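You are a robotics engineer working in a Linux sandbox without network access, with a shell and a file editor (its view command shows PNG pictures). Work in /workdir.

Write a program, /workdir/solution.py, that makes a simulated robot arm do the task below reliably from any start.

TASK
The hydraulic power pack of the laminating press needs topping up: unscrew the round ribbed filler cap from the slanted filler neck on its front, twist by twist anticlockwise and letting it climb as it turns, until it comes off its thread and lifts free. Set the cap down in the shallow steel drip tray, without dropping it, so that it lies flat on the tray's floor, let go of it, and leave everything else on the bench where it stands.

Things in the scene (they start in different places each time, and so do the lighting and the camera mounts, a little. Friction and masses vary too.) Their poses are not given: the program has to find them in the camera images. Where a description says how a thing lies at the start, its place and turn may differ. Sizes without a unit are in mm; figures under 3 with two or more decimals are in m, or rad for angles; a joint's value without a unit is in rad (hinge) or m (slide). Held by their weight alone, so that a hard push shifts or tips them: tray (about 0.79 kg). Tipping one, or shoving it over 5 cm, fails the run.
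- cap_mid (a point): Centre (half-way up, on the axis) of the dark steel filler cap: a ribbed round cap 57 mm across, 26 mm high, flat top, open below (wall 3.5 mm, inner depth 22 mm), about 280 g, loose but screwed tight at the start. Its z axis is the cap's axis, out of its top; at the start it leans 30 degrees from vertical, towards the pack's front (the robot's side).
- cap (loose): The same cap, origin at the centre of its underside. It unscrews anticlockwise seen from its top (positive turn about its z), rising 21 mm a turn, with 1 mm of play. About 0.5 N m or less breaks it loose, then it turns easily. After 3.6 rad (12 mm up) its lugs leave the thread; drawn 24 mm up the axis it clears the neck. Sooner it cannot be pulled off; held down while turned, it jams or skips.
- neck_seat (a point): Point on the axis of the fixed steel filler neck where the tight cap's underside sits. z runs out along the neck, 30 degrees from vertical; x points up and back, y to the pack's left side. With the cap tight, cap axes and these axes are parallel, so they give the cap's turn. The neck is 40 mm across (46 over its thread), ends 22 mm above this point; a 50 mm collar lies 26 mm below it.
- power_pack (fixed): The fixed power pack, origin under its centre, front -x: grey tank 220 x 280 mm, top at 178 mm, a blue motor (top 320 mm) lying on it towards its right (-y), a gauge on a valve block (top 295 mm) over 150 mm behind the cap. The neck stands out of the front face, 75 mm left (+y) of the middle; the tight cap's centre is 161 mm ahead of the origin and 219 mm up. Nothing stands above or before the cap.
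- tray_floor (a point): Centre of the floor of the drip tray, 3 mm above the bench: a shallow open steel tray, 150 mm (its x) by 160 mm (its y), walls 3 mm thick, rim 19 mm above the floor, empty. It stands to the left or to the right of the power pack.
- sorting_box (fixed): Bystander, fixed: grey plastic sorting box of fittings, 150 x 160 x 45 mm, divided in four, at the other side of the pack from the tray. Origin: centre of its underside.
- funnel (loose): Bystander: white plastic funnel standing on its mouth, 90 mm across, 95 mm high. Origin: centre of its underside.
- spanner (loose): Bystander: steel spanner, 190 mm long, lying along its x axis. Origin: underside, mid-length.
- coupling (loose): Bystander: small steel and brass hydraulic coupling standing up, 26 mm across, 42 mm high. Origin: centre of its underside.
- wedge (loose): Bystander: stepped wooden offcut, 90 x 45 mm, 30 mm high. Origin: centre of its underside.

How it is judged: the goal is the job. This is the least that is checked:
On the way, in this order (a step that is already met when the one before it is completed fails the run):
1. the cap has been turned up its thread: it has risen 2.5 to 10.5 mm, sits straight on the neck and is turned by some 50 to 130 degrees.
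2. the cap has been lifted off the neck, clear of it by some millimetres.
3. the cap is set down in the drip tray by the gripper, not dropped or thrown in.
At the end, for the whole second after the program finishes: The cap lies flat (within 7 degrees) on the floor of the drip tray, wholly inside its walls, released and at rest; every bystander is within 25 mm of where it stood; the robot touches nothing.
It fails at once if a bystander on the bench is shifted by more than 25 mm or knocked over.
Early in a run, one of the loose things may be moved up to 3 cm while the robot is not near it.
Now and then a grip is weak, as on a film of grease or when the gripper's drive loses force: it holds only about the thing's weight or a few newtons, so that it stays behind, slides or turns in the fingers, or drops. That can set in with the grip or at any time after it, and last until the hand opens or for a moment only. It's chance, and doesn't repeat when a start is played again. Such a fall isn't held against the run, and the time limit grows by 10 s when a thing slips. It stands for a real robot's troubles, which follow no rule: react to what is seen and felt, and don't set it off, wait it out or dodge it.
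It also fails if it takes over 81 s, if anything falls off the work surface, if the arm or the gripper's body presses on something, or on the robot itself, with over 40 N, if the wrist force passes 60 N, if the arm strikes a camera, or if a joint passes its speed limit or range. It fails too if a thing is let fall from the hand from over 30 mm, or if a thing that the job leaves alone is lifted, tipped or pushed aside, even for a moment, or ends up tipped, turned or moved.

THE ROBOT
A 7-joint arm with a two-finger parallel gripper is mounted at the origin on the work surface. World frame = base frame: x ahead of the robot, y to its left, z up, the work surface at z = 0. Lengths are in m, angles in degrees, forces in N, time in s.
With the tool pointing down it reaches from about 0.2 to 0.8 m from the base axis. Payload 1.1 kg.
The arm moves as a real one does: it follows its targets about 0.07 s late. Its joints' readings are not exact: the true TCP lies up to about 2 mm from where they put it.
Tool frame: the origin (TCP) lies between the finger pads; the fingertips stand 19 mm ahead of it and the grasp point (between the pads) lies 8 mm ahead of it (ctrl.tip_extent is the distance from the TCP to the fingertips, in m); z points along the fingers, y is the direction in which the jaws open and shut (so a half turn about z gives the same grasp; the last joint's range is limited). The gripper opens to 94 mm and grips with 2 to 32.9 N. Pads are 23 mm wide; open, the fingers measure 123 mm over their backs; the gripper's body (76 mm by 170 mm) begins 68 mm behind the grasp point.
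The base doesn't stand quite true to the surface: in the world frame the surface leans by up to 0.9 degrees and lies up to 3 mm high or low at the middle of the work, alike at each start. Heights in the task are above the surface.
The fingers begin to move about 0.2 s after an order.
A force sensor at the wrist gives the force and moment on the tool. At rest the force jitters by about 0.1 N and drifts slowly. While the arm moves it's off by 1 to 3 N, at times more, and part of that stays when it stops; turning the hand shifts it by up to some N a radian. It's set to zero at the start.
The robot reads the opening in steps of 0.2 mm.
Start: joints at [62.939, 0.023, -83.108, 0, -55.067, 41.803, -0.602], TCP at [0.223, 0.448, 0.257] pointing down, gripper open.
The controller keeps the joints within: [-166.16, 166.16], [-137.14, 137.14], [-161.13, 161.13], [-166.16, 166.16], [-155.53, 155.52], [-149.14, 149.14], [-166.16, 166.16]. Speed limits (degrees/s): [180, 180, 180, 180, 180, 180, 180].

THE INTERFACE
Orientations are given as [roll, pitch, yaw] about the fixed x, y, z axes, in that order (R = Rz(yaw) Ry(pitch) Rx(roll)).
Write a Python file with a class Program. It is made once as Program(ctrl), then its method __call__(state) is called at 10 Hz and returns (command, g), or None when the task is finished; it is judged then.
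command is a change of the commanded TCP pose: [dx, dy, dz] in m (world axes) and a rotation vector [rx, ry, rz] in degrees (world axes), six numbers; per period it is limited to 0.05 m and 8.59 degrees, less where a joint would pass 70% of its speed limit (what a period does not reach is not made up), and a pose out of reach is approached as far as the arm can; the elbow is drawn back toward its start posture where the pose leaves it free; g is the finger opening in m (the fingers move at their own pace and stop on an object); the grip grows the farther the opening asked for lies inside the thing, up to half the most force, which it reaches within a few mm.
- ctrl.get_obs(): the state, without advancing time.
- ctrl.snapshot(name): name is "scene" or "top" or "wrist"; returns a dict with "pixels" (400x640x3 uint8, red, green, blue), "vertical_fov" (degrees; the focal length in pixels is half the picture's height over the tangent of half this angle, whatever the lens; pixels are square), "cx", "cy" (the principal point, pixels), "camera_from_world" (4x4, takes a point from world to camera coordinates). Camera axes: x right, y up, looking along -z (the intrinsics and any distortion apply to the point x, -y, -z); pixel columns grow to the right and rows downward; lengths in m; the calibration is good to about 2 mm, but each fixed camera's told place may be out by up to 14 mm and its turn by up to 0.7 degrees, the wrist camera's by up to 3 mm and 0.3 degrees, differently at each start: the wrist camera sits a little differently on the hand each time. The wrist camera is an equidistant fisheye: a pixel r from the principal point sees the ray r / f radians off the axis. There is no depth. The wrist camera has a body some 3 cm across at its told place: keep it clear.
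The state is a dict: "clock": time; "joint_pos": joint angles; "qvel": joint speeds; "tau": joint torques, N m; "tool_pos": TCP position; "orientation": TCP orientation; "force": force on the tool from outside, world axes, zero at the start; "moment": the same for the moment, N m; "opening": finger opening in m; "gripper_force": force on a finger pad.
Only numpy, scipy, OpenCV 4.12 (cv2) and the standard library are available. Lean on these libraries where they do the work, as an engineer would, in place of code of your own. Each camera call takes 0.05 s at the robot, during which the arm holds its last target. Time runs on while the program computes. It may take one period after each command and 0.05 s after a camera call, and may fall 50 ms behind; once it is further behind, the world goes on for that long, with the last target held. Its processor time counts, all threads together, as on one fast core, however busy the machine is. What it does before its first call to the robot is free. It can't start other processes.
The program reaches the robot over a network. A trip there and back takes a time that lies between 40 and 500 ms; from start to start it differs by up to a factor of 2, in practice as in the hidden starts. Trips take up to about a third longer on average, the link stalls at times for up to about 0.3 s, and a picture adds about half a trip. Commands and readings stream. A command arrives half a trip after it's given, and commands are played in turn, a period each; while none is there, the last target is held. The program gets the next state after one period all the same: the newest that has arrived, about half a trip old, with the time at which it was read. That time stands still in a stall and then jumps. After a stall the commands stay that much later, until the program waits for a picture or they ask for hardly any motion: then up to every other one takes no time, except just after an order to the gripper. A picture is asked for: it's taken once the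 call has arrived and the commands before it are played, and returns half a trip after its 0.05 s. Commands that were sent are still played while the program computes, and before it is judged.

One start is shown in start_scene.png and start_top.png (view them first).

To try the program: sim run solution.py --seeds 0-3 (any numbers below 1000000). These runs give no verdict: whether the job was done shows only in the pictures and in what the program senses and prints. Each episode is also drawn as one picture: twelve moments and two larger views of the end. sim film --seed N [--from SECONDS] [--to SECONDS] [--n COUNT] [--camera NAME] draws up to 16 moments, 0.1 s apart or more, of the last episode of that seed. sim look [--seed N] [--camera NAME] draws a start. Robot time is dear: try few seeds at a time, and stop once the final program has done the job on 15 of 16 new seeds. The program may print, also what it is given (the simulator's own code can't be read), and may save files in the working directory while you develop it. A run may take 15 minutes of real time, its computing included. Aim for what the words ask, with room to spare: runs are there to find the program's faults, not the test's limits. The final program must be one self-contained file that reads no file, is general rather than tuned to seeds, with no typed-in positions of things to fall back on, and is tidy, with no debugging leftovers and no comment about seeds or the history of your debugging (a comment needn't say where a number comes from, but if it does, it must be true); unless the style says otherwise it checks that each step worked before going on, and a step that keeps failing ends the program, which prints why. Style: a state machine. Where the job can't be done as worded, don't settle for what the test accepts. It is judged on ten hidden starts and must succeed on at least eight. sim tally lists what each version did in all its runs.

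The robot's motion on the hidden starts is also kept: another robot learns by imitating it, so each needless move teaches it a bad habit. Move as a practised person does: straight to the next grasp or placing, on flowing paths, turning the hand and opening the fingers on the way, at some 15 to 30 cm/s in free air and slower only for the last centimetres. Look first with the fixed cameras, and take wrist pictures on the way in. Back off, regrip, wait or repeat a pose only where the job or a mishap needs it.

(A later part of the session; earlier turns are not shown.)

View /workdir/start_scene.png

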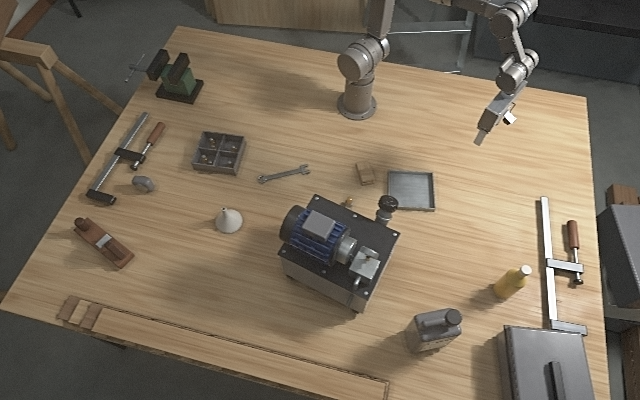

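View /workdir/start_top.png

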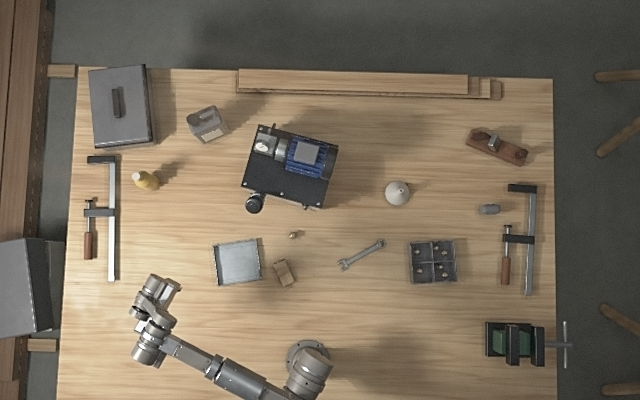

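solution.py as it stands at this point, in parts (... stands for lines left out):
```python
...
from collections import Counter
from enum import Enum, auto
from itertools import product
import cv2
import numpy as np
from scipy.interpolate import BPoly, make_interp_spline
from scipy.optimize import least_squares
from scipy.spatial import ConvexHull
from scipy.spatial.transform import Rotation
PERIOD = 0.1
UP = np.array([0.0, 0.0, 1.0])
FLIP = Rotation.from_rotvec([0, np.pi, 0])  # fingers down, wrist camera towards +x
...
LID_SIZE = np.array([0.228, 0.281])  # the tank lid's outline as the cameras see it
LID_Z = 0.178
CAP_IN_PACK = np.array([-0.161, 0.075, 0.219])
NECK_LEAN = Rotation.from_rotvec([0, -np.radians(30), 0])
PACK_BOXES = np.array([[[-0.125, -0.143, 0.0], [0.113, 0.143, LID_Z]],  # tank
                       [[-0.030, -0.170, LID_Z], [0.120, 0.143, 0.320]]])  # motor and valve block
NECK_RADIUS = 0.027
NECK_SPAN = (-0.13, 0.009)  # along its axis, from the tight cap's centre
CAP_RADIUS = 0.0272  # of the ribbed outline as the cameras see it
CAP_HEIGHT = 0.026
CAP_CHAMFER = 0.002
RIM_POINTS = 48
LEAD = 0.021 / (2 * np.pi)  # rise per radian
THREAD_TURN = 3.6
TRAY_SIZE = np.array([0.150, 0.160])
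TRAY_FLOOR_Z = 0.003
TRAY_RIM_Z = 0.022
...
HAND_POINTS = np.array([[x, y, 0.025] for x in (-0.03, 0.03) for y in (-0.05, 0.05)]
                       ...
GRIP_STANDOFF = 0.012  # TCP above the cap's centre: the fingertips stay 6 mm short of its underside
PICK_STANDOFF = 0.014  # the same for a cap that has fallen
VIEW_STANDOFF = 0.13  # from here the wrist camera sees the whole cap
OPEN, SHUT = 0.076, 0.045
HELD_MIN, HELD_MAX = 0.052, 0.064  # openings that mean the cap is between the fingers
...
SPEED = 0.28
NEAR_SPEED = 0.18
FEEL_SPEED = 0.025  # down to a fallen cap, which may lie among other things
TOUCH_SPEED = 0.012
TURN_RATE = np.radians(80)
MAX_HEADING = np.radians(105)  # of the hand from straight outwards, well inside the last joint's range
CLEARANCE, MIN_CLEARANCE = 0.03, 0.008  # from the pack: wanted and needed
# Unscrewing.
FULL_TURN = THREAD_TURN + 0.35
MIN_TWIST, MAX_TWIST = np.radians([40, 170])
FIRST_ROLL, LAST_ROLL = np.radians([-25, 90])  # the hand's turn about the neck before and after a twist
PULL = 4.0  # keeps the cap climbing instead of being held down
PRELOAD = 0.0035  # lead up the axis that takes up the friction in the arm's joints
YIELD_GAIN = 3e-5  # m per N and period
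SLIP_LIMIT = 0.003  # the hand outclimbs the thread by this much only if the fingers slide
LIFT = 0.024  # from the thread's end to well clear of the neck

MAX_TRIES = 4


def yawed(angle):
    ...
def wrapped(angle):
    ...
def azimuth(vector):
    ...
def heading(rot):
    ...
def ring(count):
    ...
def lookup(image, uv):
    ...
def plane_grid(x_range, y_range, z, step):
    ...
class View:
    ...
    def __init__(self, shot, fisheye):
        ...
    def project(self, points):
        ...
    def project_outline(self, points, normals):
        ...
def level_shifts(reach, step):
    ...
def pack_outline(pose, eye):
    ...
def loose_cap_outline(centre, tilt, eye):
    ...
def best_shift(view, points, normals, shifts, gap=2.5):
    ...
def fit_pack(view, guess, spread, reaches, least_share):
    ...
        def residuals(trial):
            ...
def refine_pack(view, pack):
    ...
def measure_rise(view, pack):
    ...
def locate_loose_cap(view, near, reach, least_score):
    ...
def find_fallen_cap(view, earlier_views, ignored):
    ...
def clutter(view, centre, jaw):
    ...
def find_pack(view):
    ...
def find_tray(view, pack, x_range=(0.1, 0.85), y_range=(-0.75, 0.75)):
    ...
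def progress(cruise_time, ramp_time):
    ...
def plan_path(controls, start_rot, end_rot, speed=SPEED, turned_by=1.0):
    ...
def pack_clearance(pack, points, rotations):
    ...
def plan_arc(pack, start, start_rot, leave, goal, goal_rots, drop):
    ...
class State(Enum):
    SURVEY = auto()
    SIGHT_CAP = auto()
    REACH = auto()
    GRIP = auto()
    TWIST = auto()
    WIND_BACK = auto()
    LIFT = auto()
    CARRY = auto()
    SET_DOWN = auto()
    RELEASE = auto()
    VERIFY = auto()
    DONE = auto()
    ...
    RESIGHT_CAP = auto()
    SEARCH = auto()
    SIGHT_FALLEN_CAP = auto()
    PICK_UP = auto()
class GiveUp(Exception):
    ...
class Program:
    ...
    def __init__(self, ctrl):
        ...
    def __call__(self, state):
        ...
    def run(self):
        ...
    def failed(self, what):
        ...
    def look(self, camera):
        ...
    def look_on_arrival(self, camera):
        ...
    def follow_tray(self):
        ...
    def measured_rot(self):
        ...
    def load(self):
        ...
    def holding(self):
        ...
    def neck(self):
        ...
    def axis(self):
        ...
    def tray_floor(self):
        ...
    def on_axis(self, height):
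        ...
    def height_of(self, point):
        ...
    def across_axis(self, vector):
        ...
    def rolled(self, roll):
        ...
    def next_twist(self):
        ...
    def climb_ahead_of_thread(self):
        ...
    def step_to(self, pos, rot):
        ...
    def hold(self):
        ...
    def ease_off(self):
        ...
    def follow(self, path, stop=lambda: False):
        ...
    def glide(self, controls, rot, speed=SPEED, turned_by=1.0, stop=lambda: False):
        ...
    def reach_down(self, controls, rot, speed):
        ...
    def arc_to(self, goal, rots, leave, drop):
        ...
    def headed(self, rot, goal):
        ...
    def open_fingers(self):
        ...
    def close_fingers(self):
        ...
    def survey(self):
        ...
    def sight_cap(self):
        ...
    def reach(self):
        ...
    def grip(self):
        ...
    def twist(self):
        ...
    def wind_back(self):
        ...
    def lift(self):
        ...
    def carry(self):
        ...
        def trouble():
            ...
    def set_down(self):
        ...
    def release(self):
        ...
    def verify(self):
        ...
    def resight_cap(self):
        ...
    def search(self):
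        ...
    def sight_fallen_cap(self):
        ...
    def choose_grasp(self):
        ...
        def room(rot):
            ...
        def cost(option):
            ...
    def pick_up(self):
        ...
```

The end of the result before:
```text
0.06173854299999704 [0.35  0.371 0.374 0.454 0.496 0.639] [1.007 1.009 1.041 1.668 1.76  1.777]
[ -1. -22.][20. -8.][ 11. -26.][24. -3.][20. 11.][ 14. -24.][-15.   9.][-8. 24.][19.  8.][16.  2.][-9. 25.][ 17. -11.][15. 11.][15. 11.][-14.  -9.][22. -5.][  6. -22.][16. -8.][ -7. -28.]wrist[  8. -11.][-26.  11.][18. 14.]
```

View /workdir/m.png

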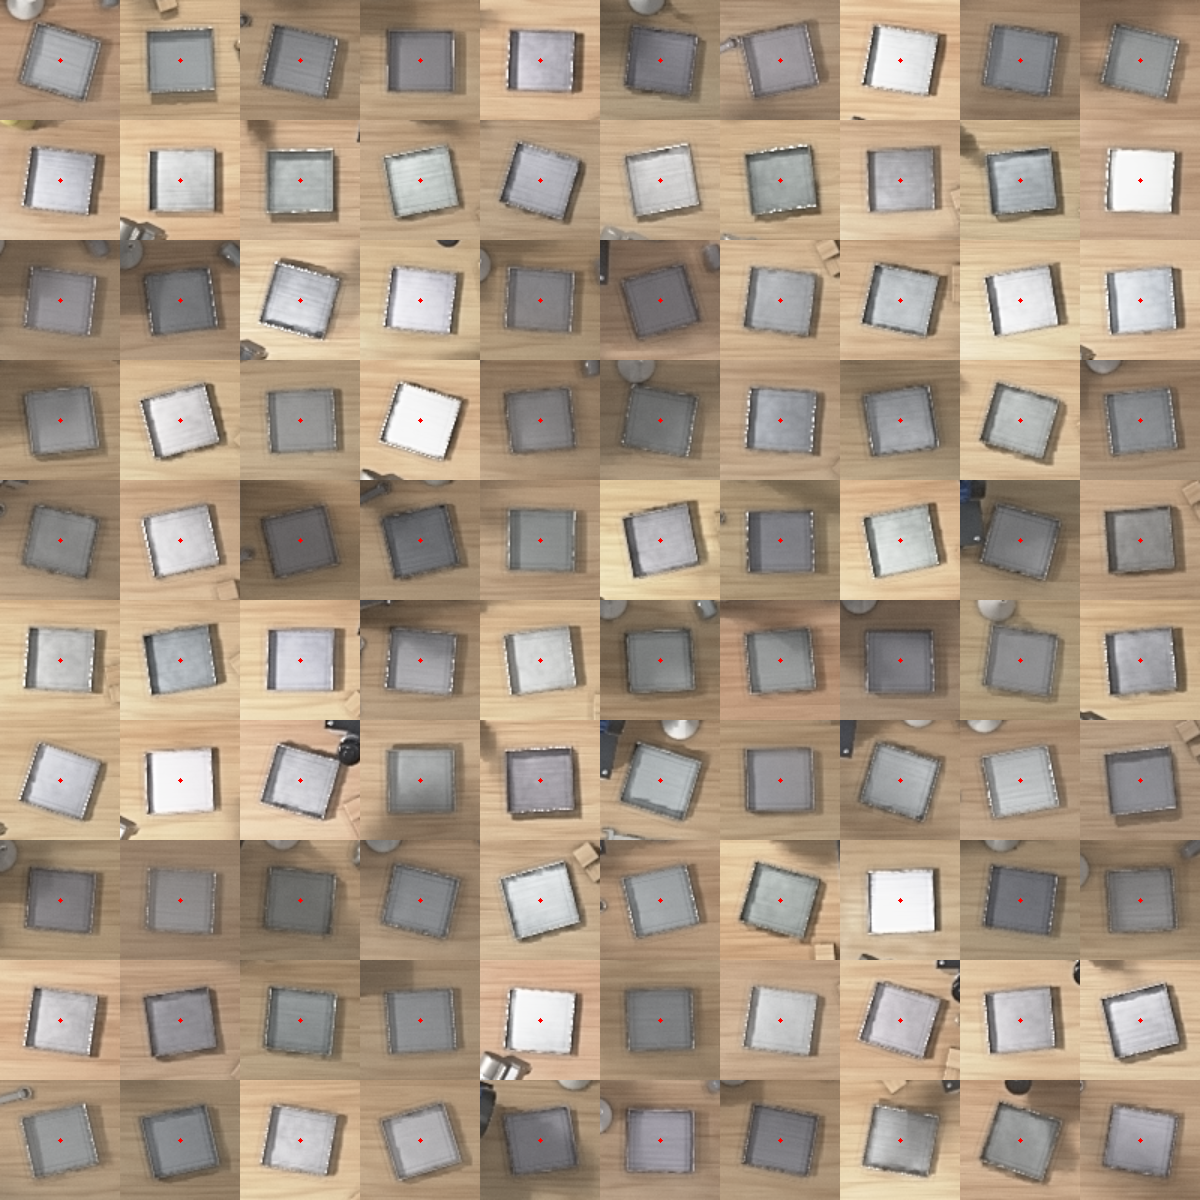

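```bash
cd /workdir; cat solution.py wrap.txt > dev.py; sim run dev.py --seeds 28,48,62,94,98 | grep -v drawn; python3 plot.py 5
```

View /workdir/m.png

View /workdir/m2.png

```text
seed 28: ran (19.03 s, 0.17 s of it while the program computed)
  peaks (forces smoothed over 0.04 s; joint_speed as a share of its limit): {'wrist_N': 10.49, 'joint_speed': 0.36}
  printed:
    The cap lies in the tray.
    data/s_0.600_0.095.pkl tray [0.429 0.528 0.003] err [ 0.008 -0.013  0.   ]
seed 48: ran (20.68 s, 0.33 s of it while the program computed)
  peaks (forces smoothed over 0.04 s; joint_speed as a share of its limit): {'wrist_N': 16.41, 'joint_speed': 0.37}
  printed:
    The cap lies in the tray.
    data/s_0.459_-0.016.pkl tray [ 0.554 -0.359  0.003] err [-0.01   0.014 -0.001]
seed 62: ran (18.93 s, 0.35 s of it while the program computed)
  peaks (forces smoothed over 0.04 s; joint_speed as a share of its limit): {'wrist_N': 12.6, 'joint_speed': 0.37}
  printed:
    The cap lies in the tray.
    data/s_0.539_0.130.pkl tray [0.436 0.261 0.003] err [ 0.021  0.009 -0.   ]
seed 94: ran (20.63 s, 0.17 s of it while the program computed)
  peaks (forces smoothed over 0.04 s; joint_speed as a share of its limit): {'wrist_N': 12.49, 'joint_speed': 0.36}
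  printed:
    The cap lies in the tray.
    data/s_0.475_0.042.pkl tray [ 0.568 -0.36   0.003] err [-0.     0.006 -0.001]
seed 98: ran (18.37 s, 0.13 s of it while the program computed)
  peaks (forces smoothed over 0.04 s; joint_speed as a share of its limit): {'wrist_N': 18.13, 'joint_speed': 0.36}
  printed:
    The cap lies in the tray.
    data/s_0.523_0.233.pkl tray [0.364 0.256 0.003] err [ 0.006  0.006 -0.   ]
5 run
data/s_0.539_0.130.pkl release at [0.458  0.2702 0.0305] capz 0.2189 j7 -53.0 64.0 setdown s 0.9
data/s_0.600_0.095.pkl release at [0.4378 0.5158 0.032 ] capz 0.219 j7 -48.0 69.0 setdown s 0.8
data/s_0.475_0.042.pkl release at [ 0.5672 -0.3667  0.0244] capz 0.218 j7 -74.0 66.0 setdown s 1.5
data/s_0.459_-0.016.pkl release at [ 0.5416 -0.3563  0.0242] capz 0.2184 j7 -108.0 13.0 setdown s 1.5
data/s_0.523_0.233.pkl release at [0.3707 0.2624 0.0301] capz 0.219 j7 -46.0 77.0 setdown s 1.0
```

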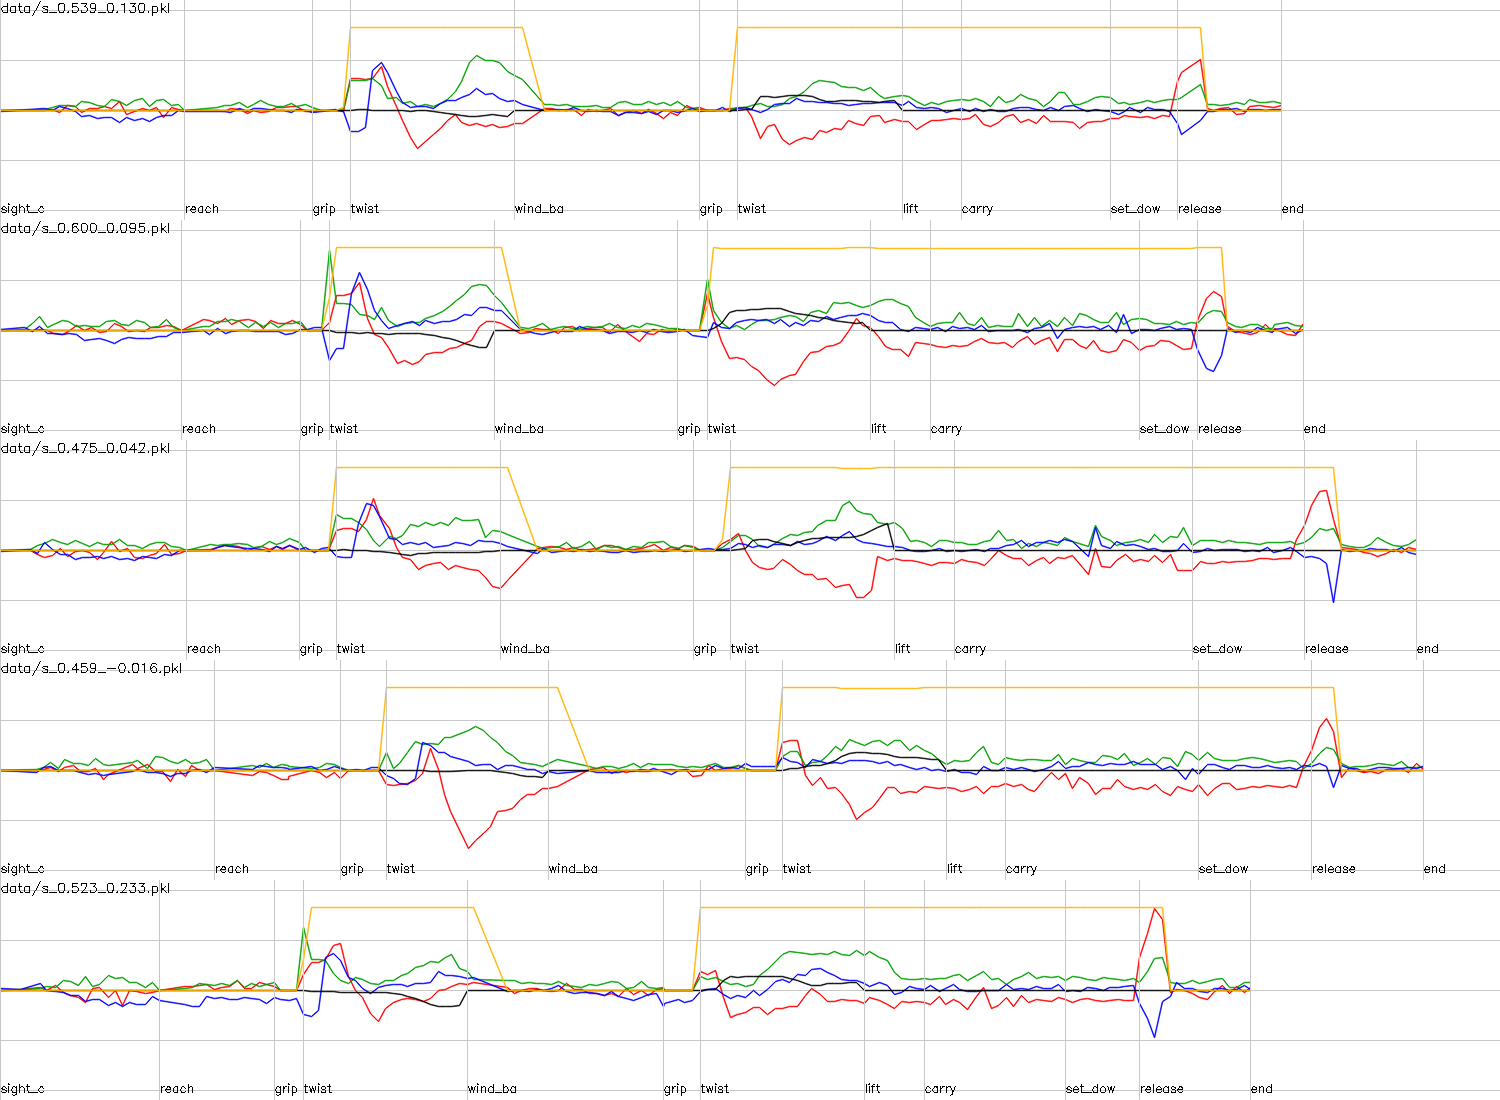

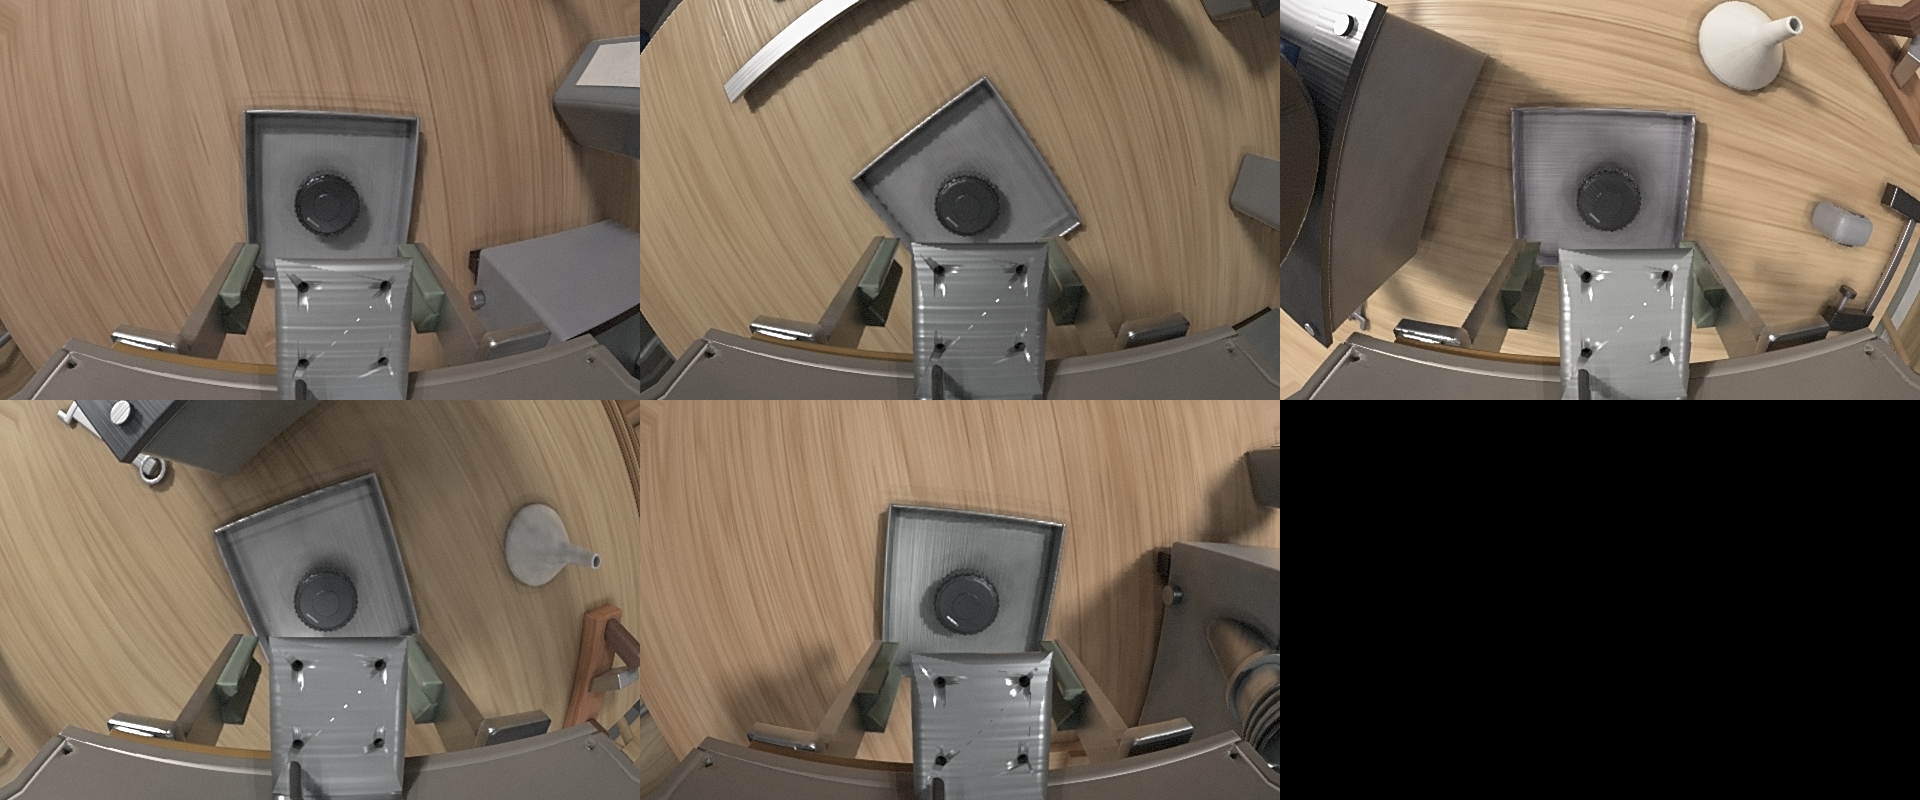

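```bash
cd /workdir; sed -i 's/^SLIP_LIMIT = 0.003 /SLIP_LIMIT = 0.0035 /; s/least bow round the pack.s front, that/least bow round the pack, that/' solution.py; awk 'length>120{print FILENAME": "FNR}' solution.py; python3 -m pyflakes solution.py 2>&1 | head -3; for n in $(grep -oE '^[A-Z_]+' solution.py | sort -u); do [ $(grep -c "\b$n\b" solution.py) -lt 2 ] && echo unused $n; done; sed -n '73,320p' solution.py; sim run solution.py --seeds 200-207
```

```text
unused L
def yawed(angle):
    return Rotation.from_rotvec([0, 0, angle])


def wrapped(angle):
    return (angle + np.pi) % (2 * np.pi) - np.pi


def azimuth(vector):
    return np.arctan2(vector[1], vector[0])


def heading(rot):
    """The direction in which the wrist camera sticks out from the hand."""
    return azimuth(rot.apply([-1, 0, 0]))


def ring(count):
    angles = np.linspace(0, 2 * np.pi, count, endpoint=False)
    return np.c_[np.cos(angles), np.sin(angles), np.zeros(count)]


# ---------------------------------------------------------------- seeing

def lookup(image, uv):
    uv = uv.astype(np.float32)
    return cv2.remap(image, uv[..., 0], uv[..., 1], cv2.INTER_LINEAR, borderMode=cv2.BORDER_REPLICATE)


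def plane_grid(x_range, y_range, z, step):
    x, y = np.meshgrid(np.arange(*x_range, step), np.arange(*y_range, step), indexing="ij")
    return np.dstack([x, y, np.full_like(x, z)])


class View:
    """A picture with its camera model and the channels that tell steel from the wooden bench."""

    def __init__(self, shot, fisheye):
        rgb = cv2.GaussianBlur(shot["pixels"].astype(np.float32), (0, 0), 0.7)
        red, green, blue = cv2.split(rgb)
        self.warmth = (red - blue) / (red + green + blue + 10)
        self.woodness = 2 * np.log(red + 10) - np.log(blue + 10)  # high where bright and warm
        self.fisheye = fisheye
        self.focal = rgb.shape[0] / 2 / np.tan(np.radians(shot["vertical_fov"]) / 2)
        self.principal = np.array([shot["cx"], shot["cy"]])
        pose = np.linalg.inv(shot["camera_from_world"])
        self.axes = pose[:3, :3] * [1, -1, -1]
        self.eye = pose[:3, 3]

    def project(self, points):
        p = (points - self.eye) @ self.axes
        if self.fisheye:
            radius = np.maximum(np.hypot(p[..., 0], p[..., 1]), 1e-9)
            scale = np.arctan2(radius, p[..., 2]) / radius
        else:
            scale = 1 / p[..., 2]
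        return self.principal + self.focal * p[..., :2] * scale[..., None]

    def project_outline(self, points, normals):
        uv = self.project(points)
        outward = self.project(points + 1e-3 * normals) - uv
        return uv, outward / np.linalg.norm(outward, axis=1, keepdims=True)


def level_shifts(reach, step):
    return plane_grid((-reach, reach + step / 2), (-reach, reach + step / 2), 0.0, step).reshape(-1, 3)


def pack_outline(pose, eye):
    """Points and outward normals of the lid's free edges and of the cap's silhouette as seen from eye.

    pose is the tight cap's centre, the pack's yaw and the cap's rise up the neck.
    """
    hx, hy = LID_SIZE / 2
    front = np.r_[np.linspace(0.005 - hy, 0.035, 24), np.linspace(0.115, hy - 0.005, 5)]
    side = np.linspace(0.005 - hx, 0, 14)
    lid = np.array([(-hx, y, LID_Z, -1, 0, 0) for y in front] + [(x, hy, LID_Z, 0, 1, 0) for x in side]
                   + [(x, -hy, LID_Z, 0, -1, 0) for x in side[:10]])
    turn = yawed(pose[3])
    axis, normals = (turn * NECK_LEAN).apply(UP), (turn * NECK_LEAN).apply(ring(RIM_POINTS))
    wall_seen = normals @ (eye - pose[:3]) > CAP_RADIUS
    heights = pose[4] + np.where(wall_seen, -CAP_HEIGHT / 2, CAP_HEIGHT / 2 - CAP_CHAMFER)
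    points = np.vstack([turn.apply(lid[:, :3] - CAP_IN_PACK), CAP_RADIUS * normals + np.outer(heights, axis)])
    return pose[:3] + points, np.vstack([turn.apply(lid[:, 3:]), normals])


def loose_cap_outline(centre, tilt, eye):
    """The silhouette of a cap turned by the rotation vector tilt, laid in the level plane of its centre."""
    rims = np.vstack([CAP_RADIUS * ring(RIM_POINTS) + end * (CAP_HEIGHT - CAP_CHAMFER) / 2 * UP for end in (-1, 1)])
    rays = centre + Rotation.from_rotvec(tilt).apply(rims) - eye
    shadow = eye + rays * ((centre[2] - eye[2]) / rays[:, 2:])
    corners = ConvexHull(shadow[:, :2]).vertices  # anticlockwise
    hull = shadow[np.r_[corners, corners[0]]]
    lengths = np.r_[0, np.cumsum(np.linalg.norm(np.diff(hull, axis=0), axis=1))]
    points = make_interp_spline(lengths, hull, k=1)(np.linspace(0, lengths[-1], RIM_POINTS, endpoint=False))
    normals = np.cross(np.roll(points, -1, axis=0) - np.roll(points, 1, axis=0), UP)
    return points, normals / np.linalg.norm(normals, axis=1, keepdims=True)


def best_shift(view, points, normals, shifts, gap=2.5):
    """The shift that lays an outline on the strongest dark-inside edges, and its score (at most 1)."""
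    _, outward = view.project_outline(points, normals)
    uv = view.project(points + shifts[:, None])
    contrast = lookup(view.woodness, uv + gap * outward) - lookup(view.woodness, uv - gap * outward)
    scores = np.tanh(contrast / 0.3).mean(axis=1)
    return shifts[scores.argmax()], scores.max()


def fit_pack(view, guess, spread, reaches, least_share):
    """Fit the pack's outline to the picture's edges, searched within reaches (pixels) in turn.

    Returns the pose, or None unless least_share of both the lid's and the cap's outline fits.
    """
    pose = guess
    for reach in reaches:
        uv, outward = view.project_outline(*pack_outline(pose, view.eye))
        offsets = np.arange(-reach, reach + 0.1, 0.25)
        lines = uv[:, None] + offsets[:, None] * outward[:, None]
        slope = (lookup(view.woodness, lines + outward[:, None])
                 - lookup(view.woodness, lines - outward[:, None]))
        peak = slope.argmax(axis=1)
        found = (slope.max(axis=1) > 0.06) & (peak > 0) & (peak < len(offsets) - 1)
        edges = lines[np.arange(len(peak)), peak]

        def residuals(trial):
            gaps = ((view.project(pack_outline(trial, view.eye)[0]) - edges) * outward).sum(axis=1)
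            return np.r_[gaps * found, (trial - guess) / spread]

        fit = least_squares(residuals, pose, loss="soft_l1", f_scale=0.5, x_scale=spread, max_nfev=5)
        pose = fit.x
    fits = found & (np.abs(fit.fun[:len(found)]) < 1.2)
    return pose if min(fits[:-RIM_POINTS].mean(), fits[-RIM_POINTS:].mean()) > least_share else None


def refine_pack(view, pack):
    """The pack's pose from the wrist camera, given the top camera's, or None."""
    guess = np.r_[pack, 0]
    guess[:3] += best_shift(view, *pack_outline(guess, view.eye), level_shifts(0.048, 0.003))[0]
    pose = fit_pack(view, guess, np.array([0.02, 0.02, 0.002, 0.1, 1e-5]), (6, 4, 2.5), 0.45)
    return None if pose is None else pose[:4]


def measure_rise(view, pack):
    """How far the cap stands above its seat, from the wrist camera, or None if it is not on the neck."""
    points, normals = pack_outline(np.r_[pack, 0], view.eye)
    axis = (yawed(pack[3]) * NECK_LEAN).apply(UP)
    shift, _ = best_shift(view, points[-RIM_POINTS:], normals[-RIM_POINTS:],
                          np.outer(np.arange(0, 0.024, 0.001), axis))
    pose = fit_pack(view, np.r_[pack, shift @ axis], np.array([0.002, 0.002, 0.001, 0.01, 0.01]), (3, 2.5), 0.5)
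    return None if pose is None else max(pose[4], 0)


def locate_loose_cap(view, near, reach, least_score):
    """Centre and tilt (a rotation vector) of a cap lying flat or on its side near a floor point, or None."""
    tilts = [np.zeros(3), *(np.pi / 2 * ring(24)[:12])]
    matches = []
    for tilt in tilts:
        centre = near + (CAP_RADIUS if tilt.any() else CAP_HEIGHT / 2) * UP
        for shifts, gap in ((level_shifts(reach, 0.004), 3.0), (level_shifts(0.004, 0.001), 1.5)):
            shift, score = best_shift(view, *loose_cap_outline(centre, tilt, view.eye), shifts, gap)
            centre = centre + shift
        matches.append((score - 0.03 * tilt.any(), centre, tilt))  # in doubt, it lies flat
    score, centre, tilt = max(matches, key=lambda match: match[0])
    return (centre, tilt) if score > least_score else None


def find_fallen_cap(view, earlier_views, ignored):
    """Where the top camera sees a steel spot of the cap's size that no earlier view shows, or None.

    ignored lists balls (centre, radius); what lies behind them does not count.
    """
    step = 0.003
    grid = plane_grid((0.0, 0.85), (-0.8, 0.8), CAP_HEIGHT / 2, step)
    uv = view.project(grid)
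    darkening = lookup(np.min([earlier.woodness for earlier in earlier_views], axis=0) - view.woodness, uv)
    warmth = lookup(view.warmth, uv)
    new_steel = np.clip((darkening - np.median(darkening)) / 0.6, 0, 1) * (warmth < 0.8 * np.median(warmth))
    radius = np.hypot(*np.mgrid[-16:17, -16:17]) * step
    disc, surround = radius < CAP_RADIUS, (radius > 0.036) & (radius < 0.048)
    score = cv2.filter2D(new_steel, -1, disc / disc.sum() - surround / surround.sum())
    for centre, size in ignored:
        pixels = view.focal * size / np.linalg.norm(centre - view.eye)
        score[np.linalg.norm(uv - view.project(centre), axis=2) < pixels] = 0
    best = np.unravel_index(score.argmax(), score.shape)
    return grid[best] * [1, 1, 0] if score[best] > 0.25 else None


def clutter(view, centre, jaw):
    """How much edge the picture shows where the open fingers would come down beside the cap."""
    along, across = np.meshgrid(np.r_[np.arange(-0.054, -0.037, 0.002), np.arange(0.038, 0.055, 0.002)],
                                np.arange(-0.016, 0.017, 0.002))
    spots = centre + along[..., None] * jaw + across[..., None] * np.cross(UP, jaw)
    return lookup(view.woodness, view.project(spots)).reshape(-1, 2, 9).std(axis=(0, 2)).sum()


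def find_pack(view):
    """The tight cap's centre and the pack's yaw from above, or None."""
    step = 0.008
    grid = plane_grid((0.2, 1.0), (-0.6, 0.6), LID_Z, step)
    warmth = lookup(view.warmth, view.project(grid))
    bluest = np.unravel_index(cv2.blur(warmth, (15, 15)).argmin(), warmth.shape)  # the motor
    near_motor = np.linalg.norm(grid - grid[bluest], axis=2) < 0.16
    grey = np.clip((0.8 - warmth / np.median(warmth)) / 0.3, 0, 1)
    cells = np.dstack(np.mgrid[-27:28, -27:28]) * step
    matches = []
    for yaw in np.radians(np.arange(-39, 40, 3)):
        outside = (np.abs(cells @ yawed(yaw).as_matrix()[:2, :2]) - LID_SIZE / 2).max(axis=2)
        template = np.clip(-outside / step, -1, 1) * (np.abs(outside) < 0.025)
        score = cv2.filter2D(grey, -1, template / np.abs(template).sum()) * near_motor
        matches.append((score.max(), yaw, grid[np.unravel_index(score.argmax(), score.shape)]))
    _, yaw, lid = max(matches, key=lambda match: match[0])
    guess = np.r_[lid - LID_Z * UP + yawed(yaw).apply(CAP_IN_PACK), yaw, 0]
    guess[:3] += best_shift(view, *pack_outline(guess, view.eye), level_shifts(0.012, 0.003))[0]
    pose = fit_pack(view, guess, np.array([0.02, 0.02, 1e-5, 0.1, 1e-5]), (3, 2), 0.3)
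    return None if pose is None else pose[:4]


def find_tray(view, pack, x_range=(0.1, 0.85), y_range=(-0.75, 0.75)):
    """Centre of the tray's floor, or None: the plain one of the grey squares of its size."""
    step, inset = 0.004, 0.055
    grid = plane_grid(x_range, y_range, TRAY_RIM_Z, step)
    uv = view.project(grid)
    free = np.ones(view.warmth.shape, np.uint8)
    for box in PACK_BOXES:
        corners = yawed(pack[3]).apply(list(product(*box.T)) - CAP_IN_PACK) + pack[:3]
        cv2.fillConvexPoly(free, cv2.convexHull(view.project(corners).astype(np.int32)), 0)
    warmth, free = lookup(view.warmth, uv), lookup(free, uv)
    squares = []
    for limit in np.percentile(warmth, 70) * np.array([0.5, 0.3, 0.65]):  # glare pales the wood, lamps tint the steel
        grey = cv2.morphologyEx((warmth < limit) * free, cv2.MORPH_CLOSE, np.ones((3, 3), np.uint8))
        cores = (cv2.distanceTransform(grey, cv2.DIST_L2, 5) * step > inset).astype(np.uint8)
        for contour in cv2.findContours(cores, cv2.RETR_EXTERNAL, cv2.CHAIN_APPROX_SIMPLE)[0]:
            (column, row), sides, _ = cv2.minAreaRect(contour)
            centre = grid[0, 0] + [row * step, column * step, 0]
            misfit = np.abs(np.sort(sides) * step + 2 * inset - TRAY_SIZE).max()
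            texture = warmth[np.linalg.norm(grid - centre, axis=2) < inset].std()
            cropped = contour.min() == 0 or (contour[:, 0] == np.array(cores.shape[::-1]) - 1).any()
            if misfit < 0.035 and texture < 0.009 and not cropped:
                squares.append((texture / 0.009 + misfit / 0.035, centre))
    return np.r_[min(squares, key=lambda square: square[0])[1][:2], TRAY_FLOOR_Z] if squares else None


# ---------------------------------------------------------------- paths

def progress(cruise_time, ramp_time):
    """Share of a move done after each period: smooth start, steady pace, smooth stop."""
    ramp_time = min(ramp_time, max(cruise_time, 0.2))
    count = int(np.ceil((cruise_time + ramp_time) / PERIOD)) + 1
seed 200: ran (20.26 s, 0.38 s of it while the program computed)
  peaks (forces smoothed over 0.04 s; joint_speed as a share of its limit): {'wrist_N': 13.93, 'joint_speed': 0.37}
  printed:
    The cap lies in the tray.
seed 201: ran (19.12 s, 0.5 s of it while the program computed)
  peaks (forces smoothed over 0.04 s; joint_speed as a share of its limit): {'wrist_N': 10.79, 'joint_speed': 0.37}
  printed:
    The cap lies in the tray.
seed 202: ran (21.16 s, 0.88 s of it while the program computed)
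  peaks (forces smoothed over 0.04 s; joint_speed as a share of its limit): {'wrist_N': 21.25, 'joint_speed': 0.37}
  printed:
    The cap lies in the tray.
seed 203: ran (20.19 s, 0.19 s of it while the program computed)
  peaks (forces smoothed over 0.04 s; joint_speed as a share of its limit): {'wrist_N': 18.04, 'joint_speed': 0.37}
  printed:
    The cap lies in the tray.
seed 204: ran (19.21 s, 0.07 s of it while the program computed)
  peaks (forces smoothed over 0.04 s; joint_speed as a share of its limit): {'wrist_N': 15.6, 'joint_speed': 0.37}
  printed:
    The cap lies in the tray.
seed 205: ran (19.42 s, 0.07 s of it while the program computed)
  peaks (forces smoothed over 0.04 s; joint_speed as a share of its limit): {'wrist_N': 14.0, 'joint_speed': 0.37}
  printed:
    The cap lies in the tray.
seed 206: ran (19.38 s, 0.12 s of it while the program computed)
  peaks (forces smoothed over 0.04 s; joint_speed as a share of its limit): {'wrist_N': 14.24, 'joint_speed': 0.36}
  printed:
    The cap lies in the tray.
seed 207: ran (20.55 s, 0.66 s of it while the program computed)
  peaks (forces smoothed over 0.04 s; joint_speed as a share of its limit): {'wrist_N': 21.48, 'joint_speed': 0.37}
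  printed:
    The cap lies in the tray.
seed 200 drawn, picture: /workdir/pics/film_52_200.png
seed 201 drawn, picture: /workdir/pics/film_52_201.png
seed 202 drawn, picture: /workdir/pics/film_52_202.png
seed 203 drawn, picture: /workdir/pics/film_52_203.png
seed 204 drawn, picture: /workdir/pics/film_52_204.png
seed 205 drawn, picture: /workdir/pics/film_52_205.png
seed 206 drawn, picture: /workdir/pics/film_52_206.png
seed 207 drawn, picture: /workdir/pics/film_52_207.png
8 run
```

```bash
cd /workdir; sim run solution.py --seeds 208-215 | grep -v drawn; python3 - <<'E'
import cv2,glob,numpy as np
o=[];p=[]
for s in range(200,216):
    im=cv2.imread(glob.glob(f'pics/film_*_{s}.png')[0])
    w=im[675+130:675+330,200:420].copy(); t=im[675+90:675+330,690:1130]; t=cv2.resize(t,(367,200),interpolation=cv2.INTER_AREA)
    cv2.putText(w,str(s),(2,14),0,.5,(0,255,255)); o.append(np.hstack([w,t]))
    p.append(np.hstack([im[50:190,30:270],im[500:640,930:1170]]))
o+= [o[0]*0]*2
cv2.imwrite('m.png',np.vstack([np.hstack(o[i:i+3]) for i in range(0,18,3)]))
cv2.imwrite('m2.png',np.vstack([np.hstack(p[i:i+4]) for i in range(0,16,4)]))
E
```

View /workdir/m.png

View /workdir/m2.png

```text
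seed 208: ran (20.34 s)
  peaks (forces smoothed over 0.04 s; joint_speed as a share of its limit): {'wrist_N': 13.79, 'joint_speed': 0.37}
  printed:
    The cap lies in the tray.
seed 209: ran (20.48 s, 0.19 s of it while the program computed)
  peaks (forces smoothed over 0.04 s; joint_speed as a share of its limit): {'wrist_N': 12.57, 'joint_speed': 0.36}
  printed:
    The cap lies in the tray.
seed 210: ran (19.31 s, 0.11 s of it while the program computed)
  peaks (forces smoothed over 0.04 s; joint_speed as a share of its limit): {'wrist_N': 15.37, 'joint_speed': 0.37}
  printed:
    The cap lies in the tray.
seed 211: ran (20.68 s, 0.11 s of it while the program computed)
  peaks (forces smoothed over 0.04 s; joint_speed as a share of its limit): {'wrist_N': 20.35, 'joint_speed': 0.37}
  printed:
    The cap lies in the tray.
seed 212: ran (19.92 s, 0.07 s of it while the program computed)
  peaks (forces smoothed over 0.04 s; joint_speed as a share of its limit): {'wrist_N': 20.28, 'joint_speed': 0.37}
  printed:
    The cap lies in the tray.
seed 213: ran (18.89 s, 0.1 s of it while the program computed)
  peaks (forces smoothed over 0.04 s; joint_speed as a share of its limit): {'wrist_N': 11.63, 'joint_speed': 0.37}
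  printed:
    The cap lies in the tray.
seed 214: ran (19.87 s, 0.12 s of it while the program computed)
  peaks (forces smoothed over 0.04 s; joint_speed as a share of its limit): {'wrist_N': 19.25, 'joint_speed': 0.39}
  printed:
    The cap lies in the tray.
seed 215: ran (20.36 s, 0.12 s of it while the program computed)
  peaks (forces smoothed over 0.04 s; joint_speed as a share of its limit): {'wrist_N': 20.01, 'joint_speed': 0.37}
  printed:
    The cap lies in the tray.
8 run
```

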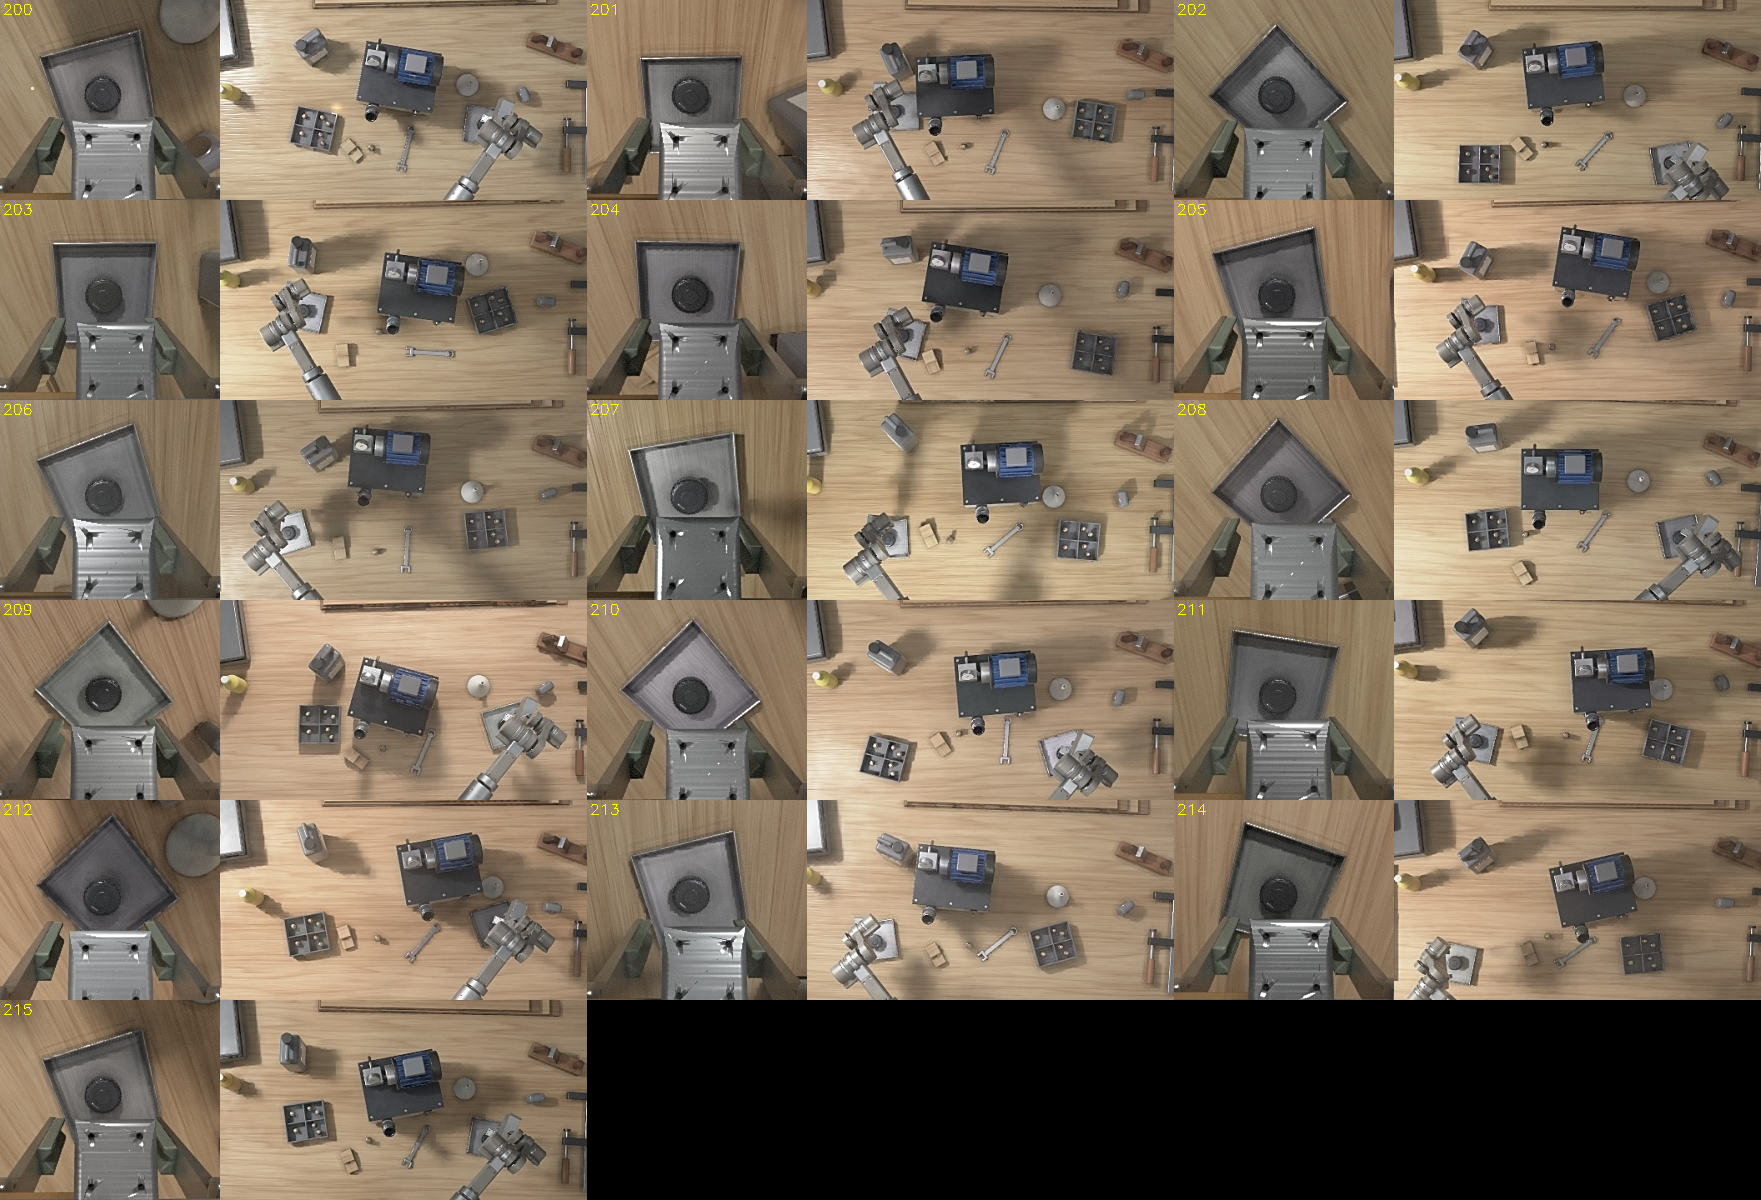

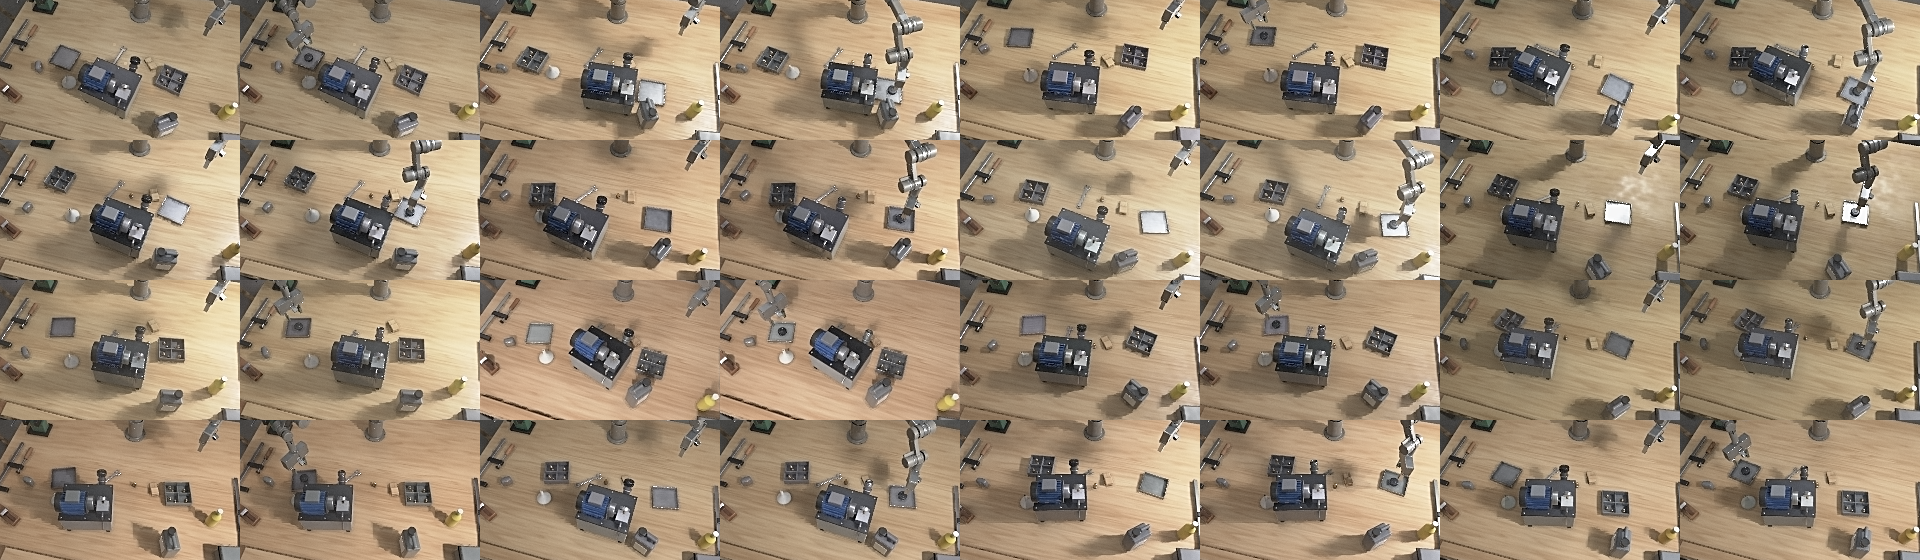

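```bash
cd /workdir; sim film --seed 201 --from 14.6 --to 18.5 --n 8 --camera wrist; cp $(ls -t pics/part_* | head -1) m.png; sim tally | tail -25; rm -f dev*.py probe*.py inj*.txt ed.py edit.py t.py t2.py vis.py base.txt o.txt; grep -nE 'seed|pickle|open\(' solution.py
```

View /workdir/m.png

```text
picture: /workdir/pics/part_5_201.png
versions 1-3: 8 runs
version 4, dev.py: 4 runs, on seeds 2-5; peak wrist force 18 N, highest fall 1 mm, largest shift of a thing to be left alone 0 mm
version 5, dev.py: 6 runs, on seeds 6-11; peak wrist force 24 N, highest fall 0 mm, largest shift of a thing to be left alone 0 mm
version 6, devdrop.py: 4 runs, on seeds 12-15; peak wrist force 22 N, highest fall 171 mm, largest shift of a thing to be left alone 95 mm
version 7, devdrop.py: 4 runs, on seeds 20-23; peak wrist force 47 N, highest fall 146 mm, largest shift of a thing to be left alone 0 mm
version 8, devdrop.py: 4 runs, on seeds 22,24-26; peak wrist force 66 N, highest fall 182 mm, largest shift of a thing to be left alone 43 mm
version 9, devdrop.py: 2 runs, on seeds 24,26; peak wrist force 22 N, highest fall 184 mm, largest shift of a thing to be left alone 30 mm
version 10, devdrop.py: 3 runs, on seeds 2,26-27; peak wrist force 23 N, highest fall 157 mm, largest shift of a thing to be left alone 0 mm
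version 11, devdrop.py: 1 runs, on seeds 2; peak wrist force 18 N, highest fall 0 mm, largest shift of a thing to be left alone 0 mm
version 12, devdrop.py: 2 runs, on seeds 28-29; peak wrist force 34 N, highest fall 0 mm, largest shift of a thing to be left alone 0 mm
version 13, probe0.py: 1 runs, on seeds 28; peak wrist force 0 N, highest fall 0 mm, largest shift of a thing to be left alone 0 mm
version 14, dev.py: 5 runs, on seeds 28,48,62,94,98; peak wrist force 18 N, highest fall 0 mm, largest shift of a thing to be left alone 0 mm
version 15, solution.py as it stands: 16 runs, on seeds 200-215; peak wrist force 22 N, highest fall 0 mm, largest shift of a thing to be left alone 0 mm
```

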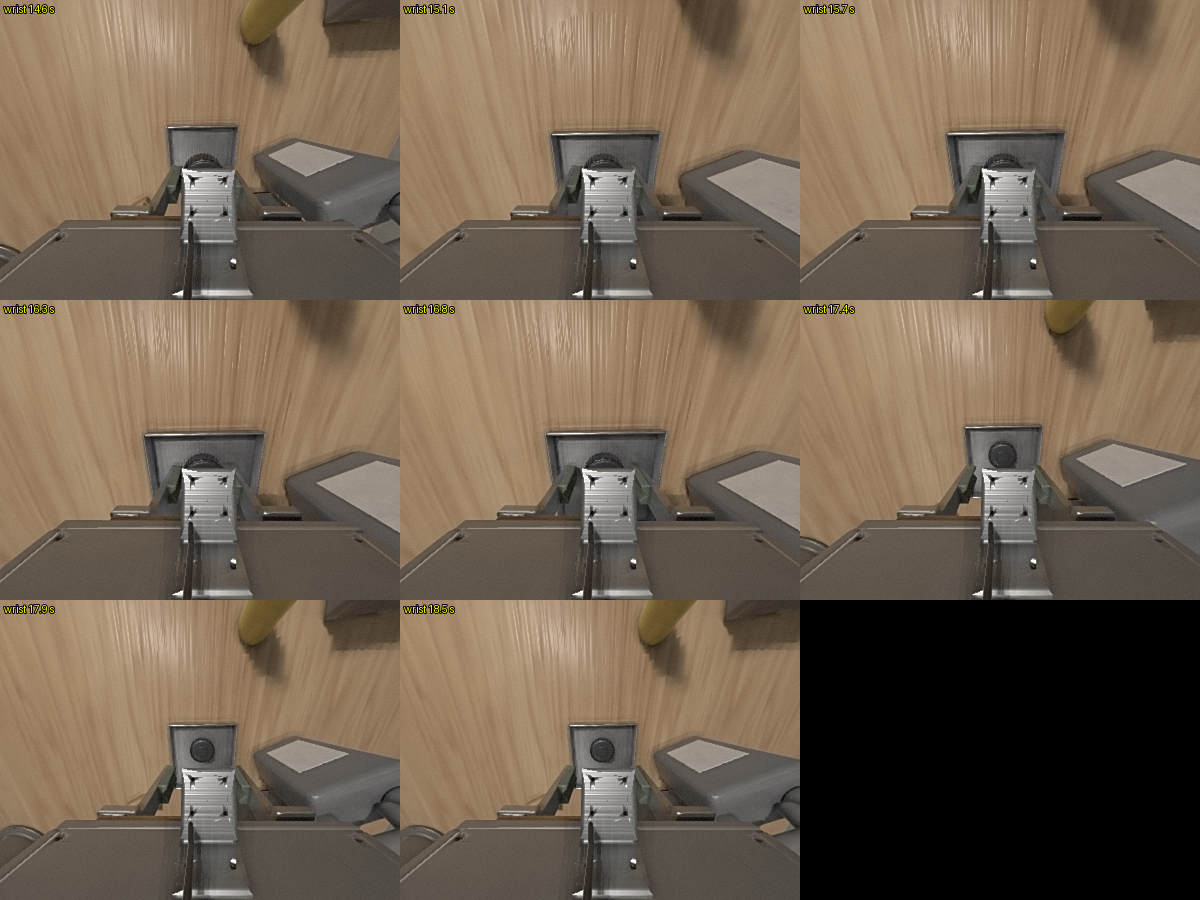

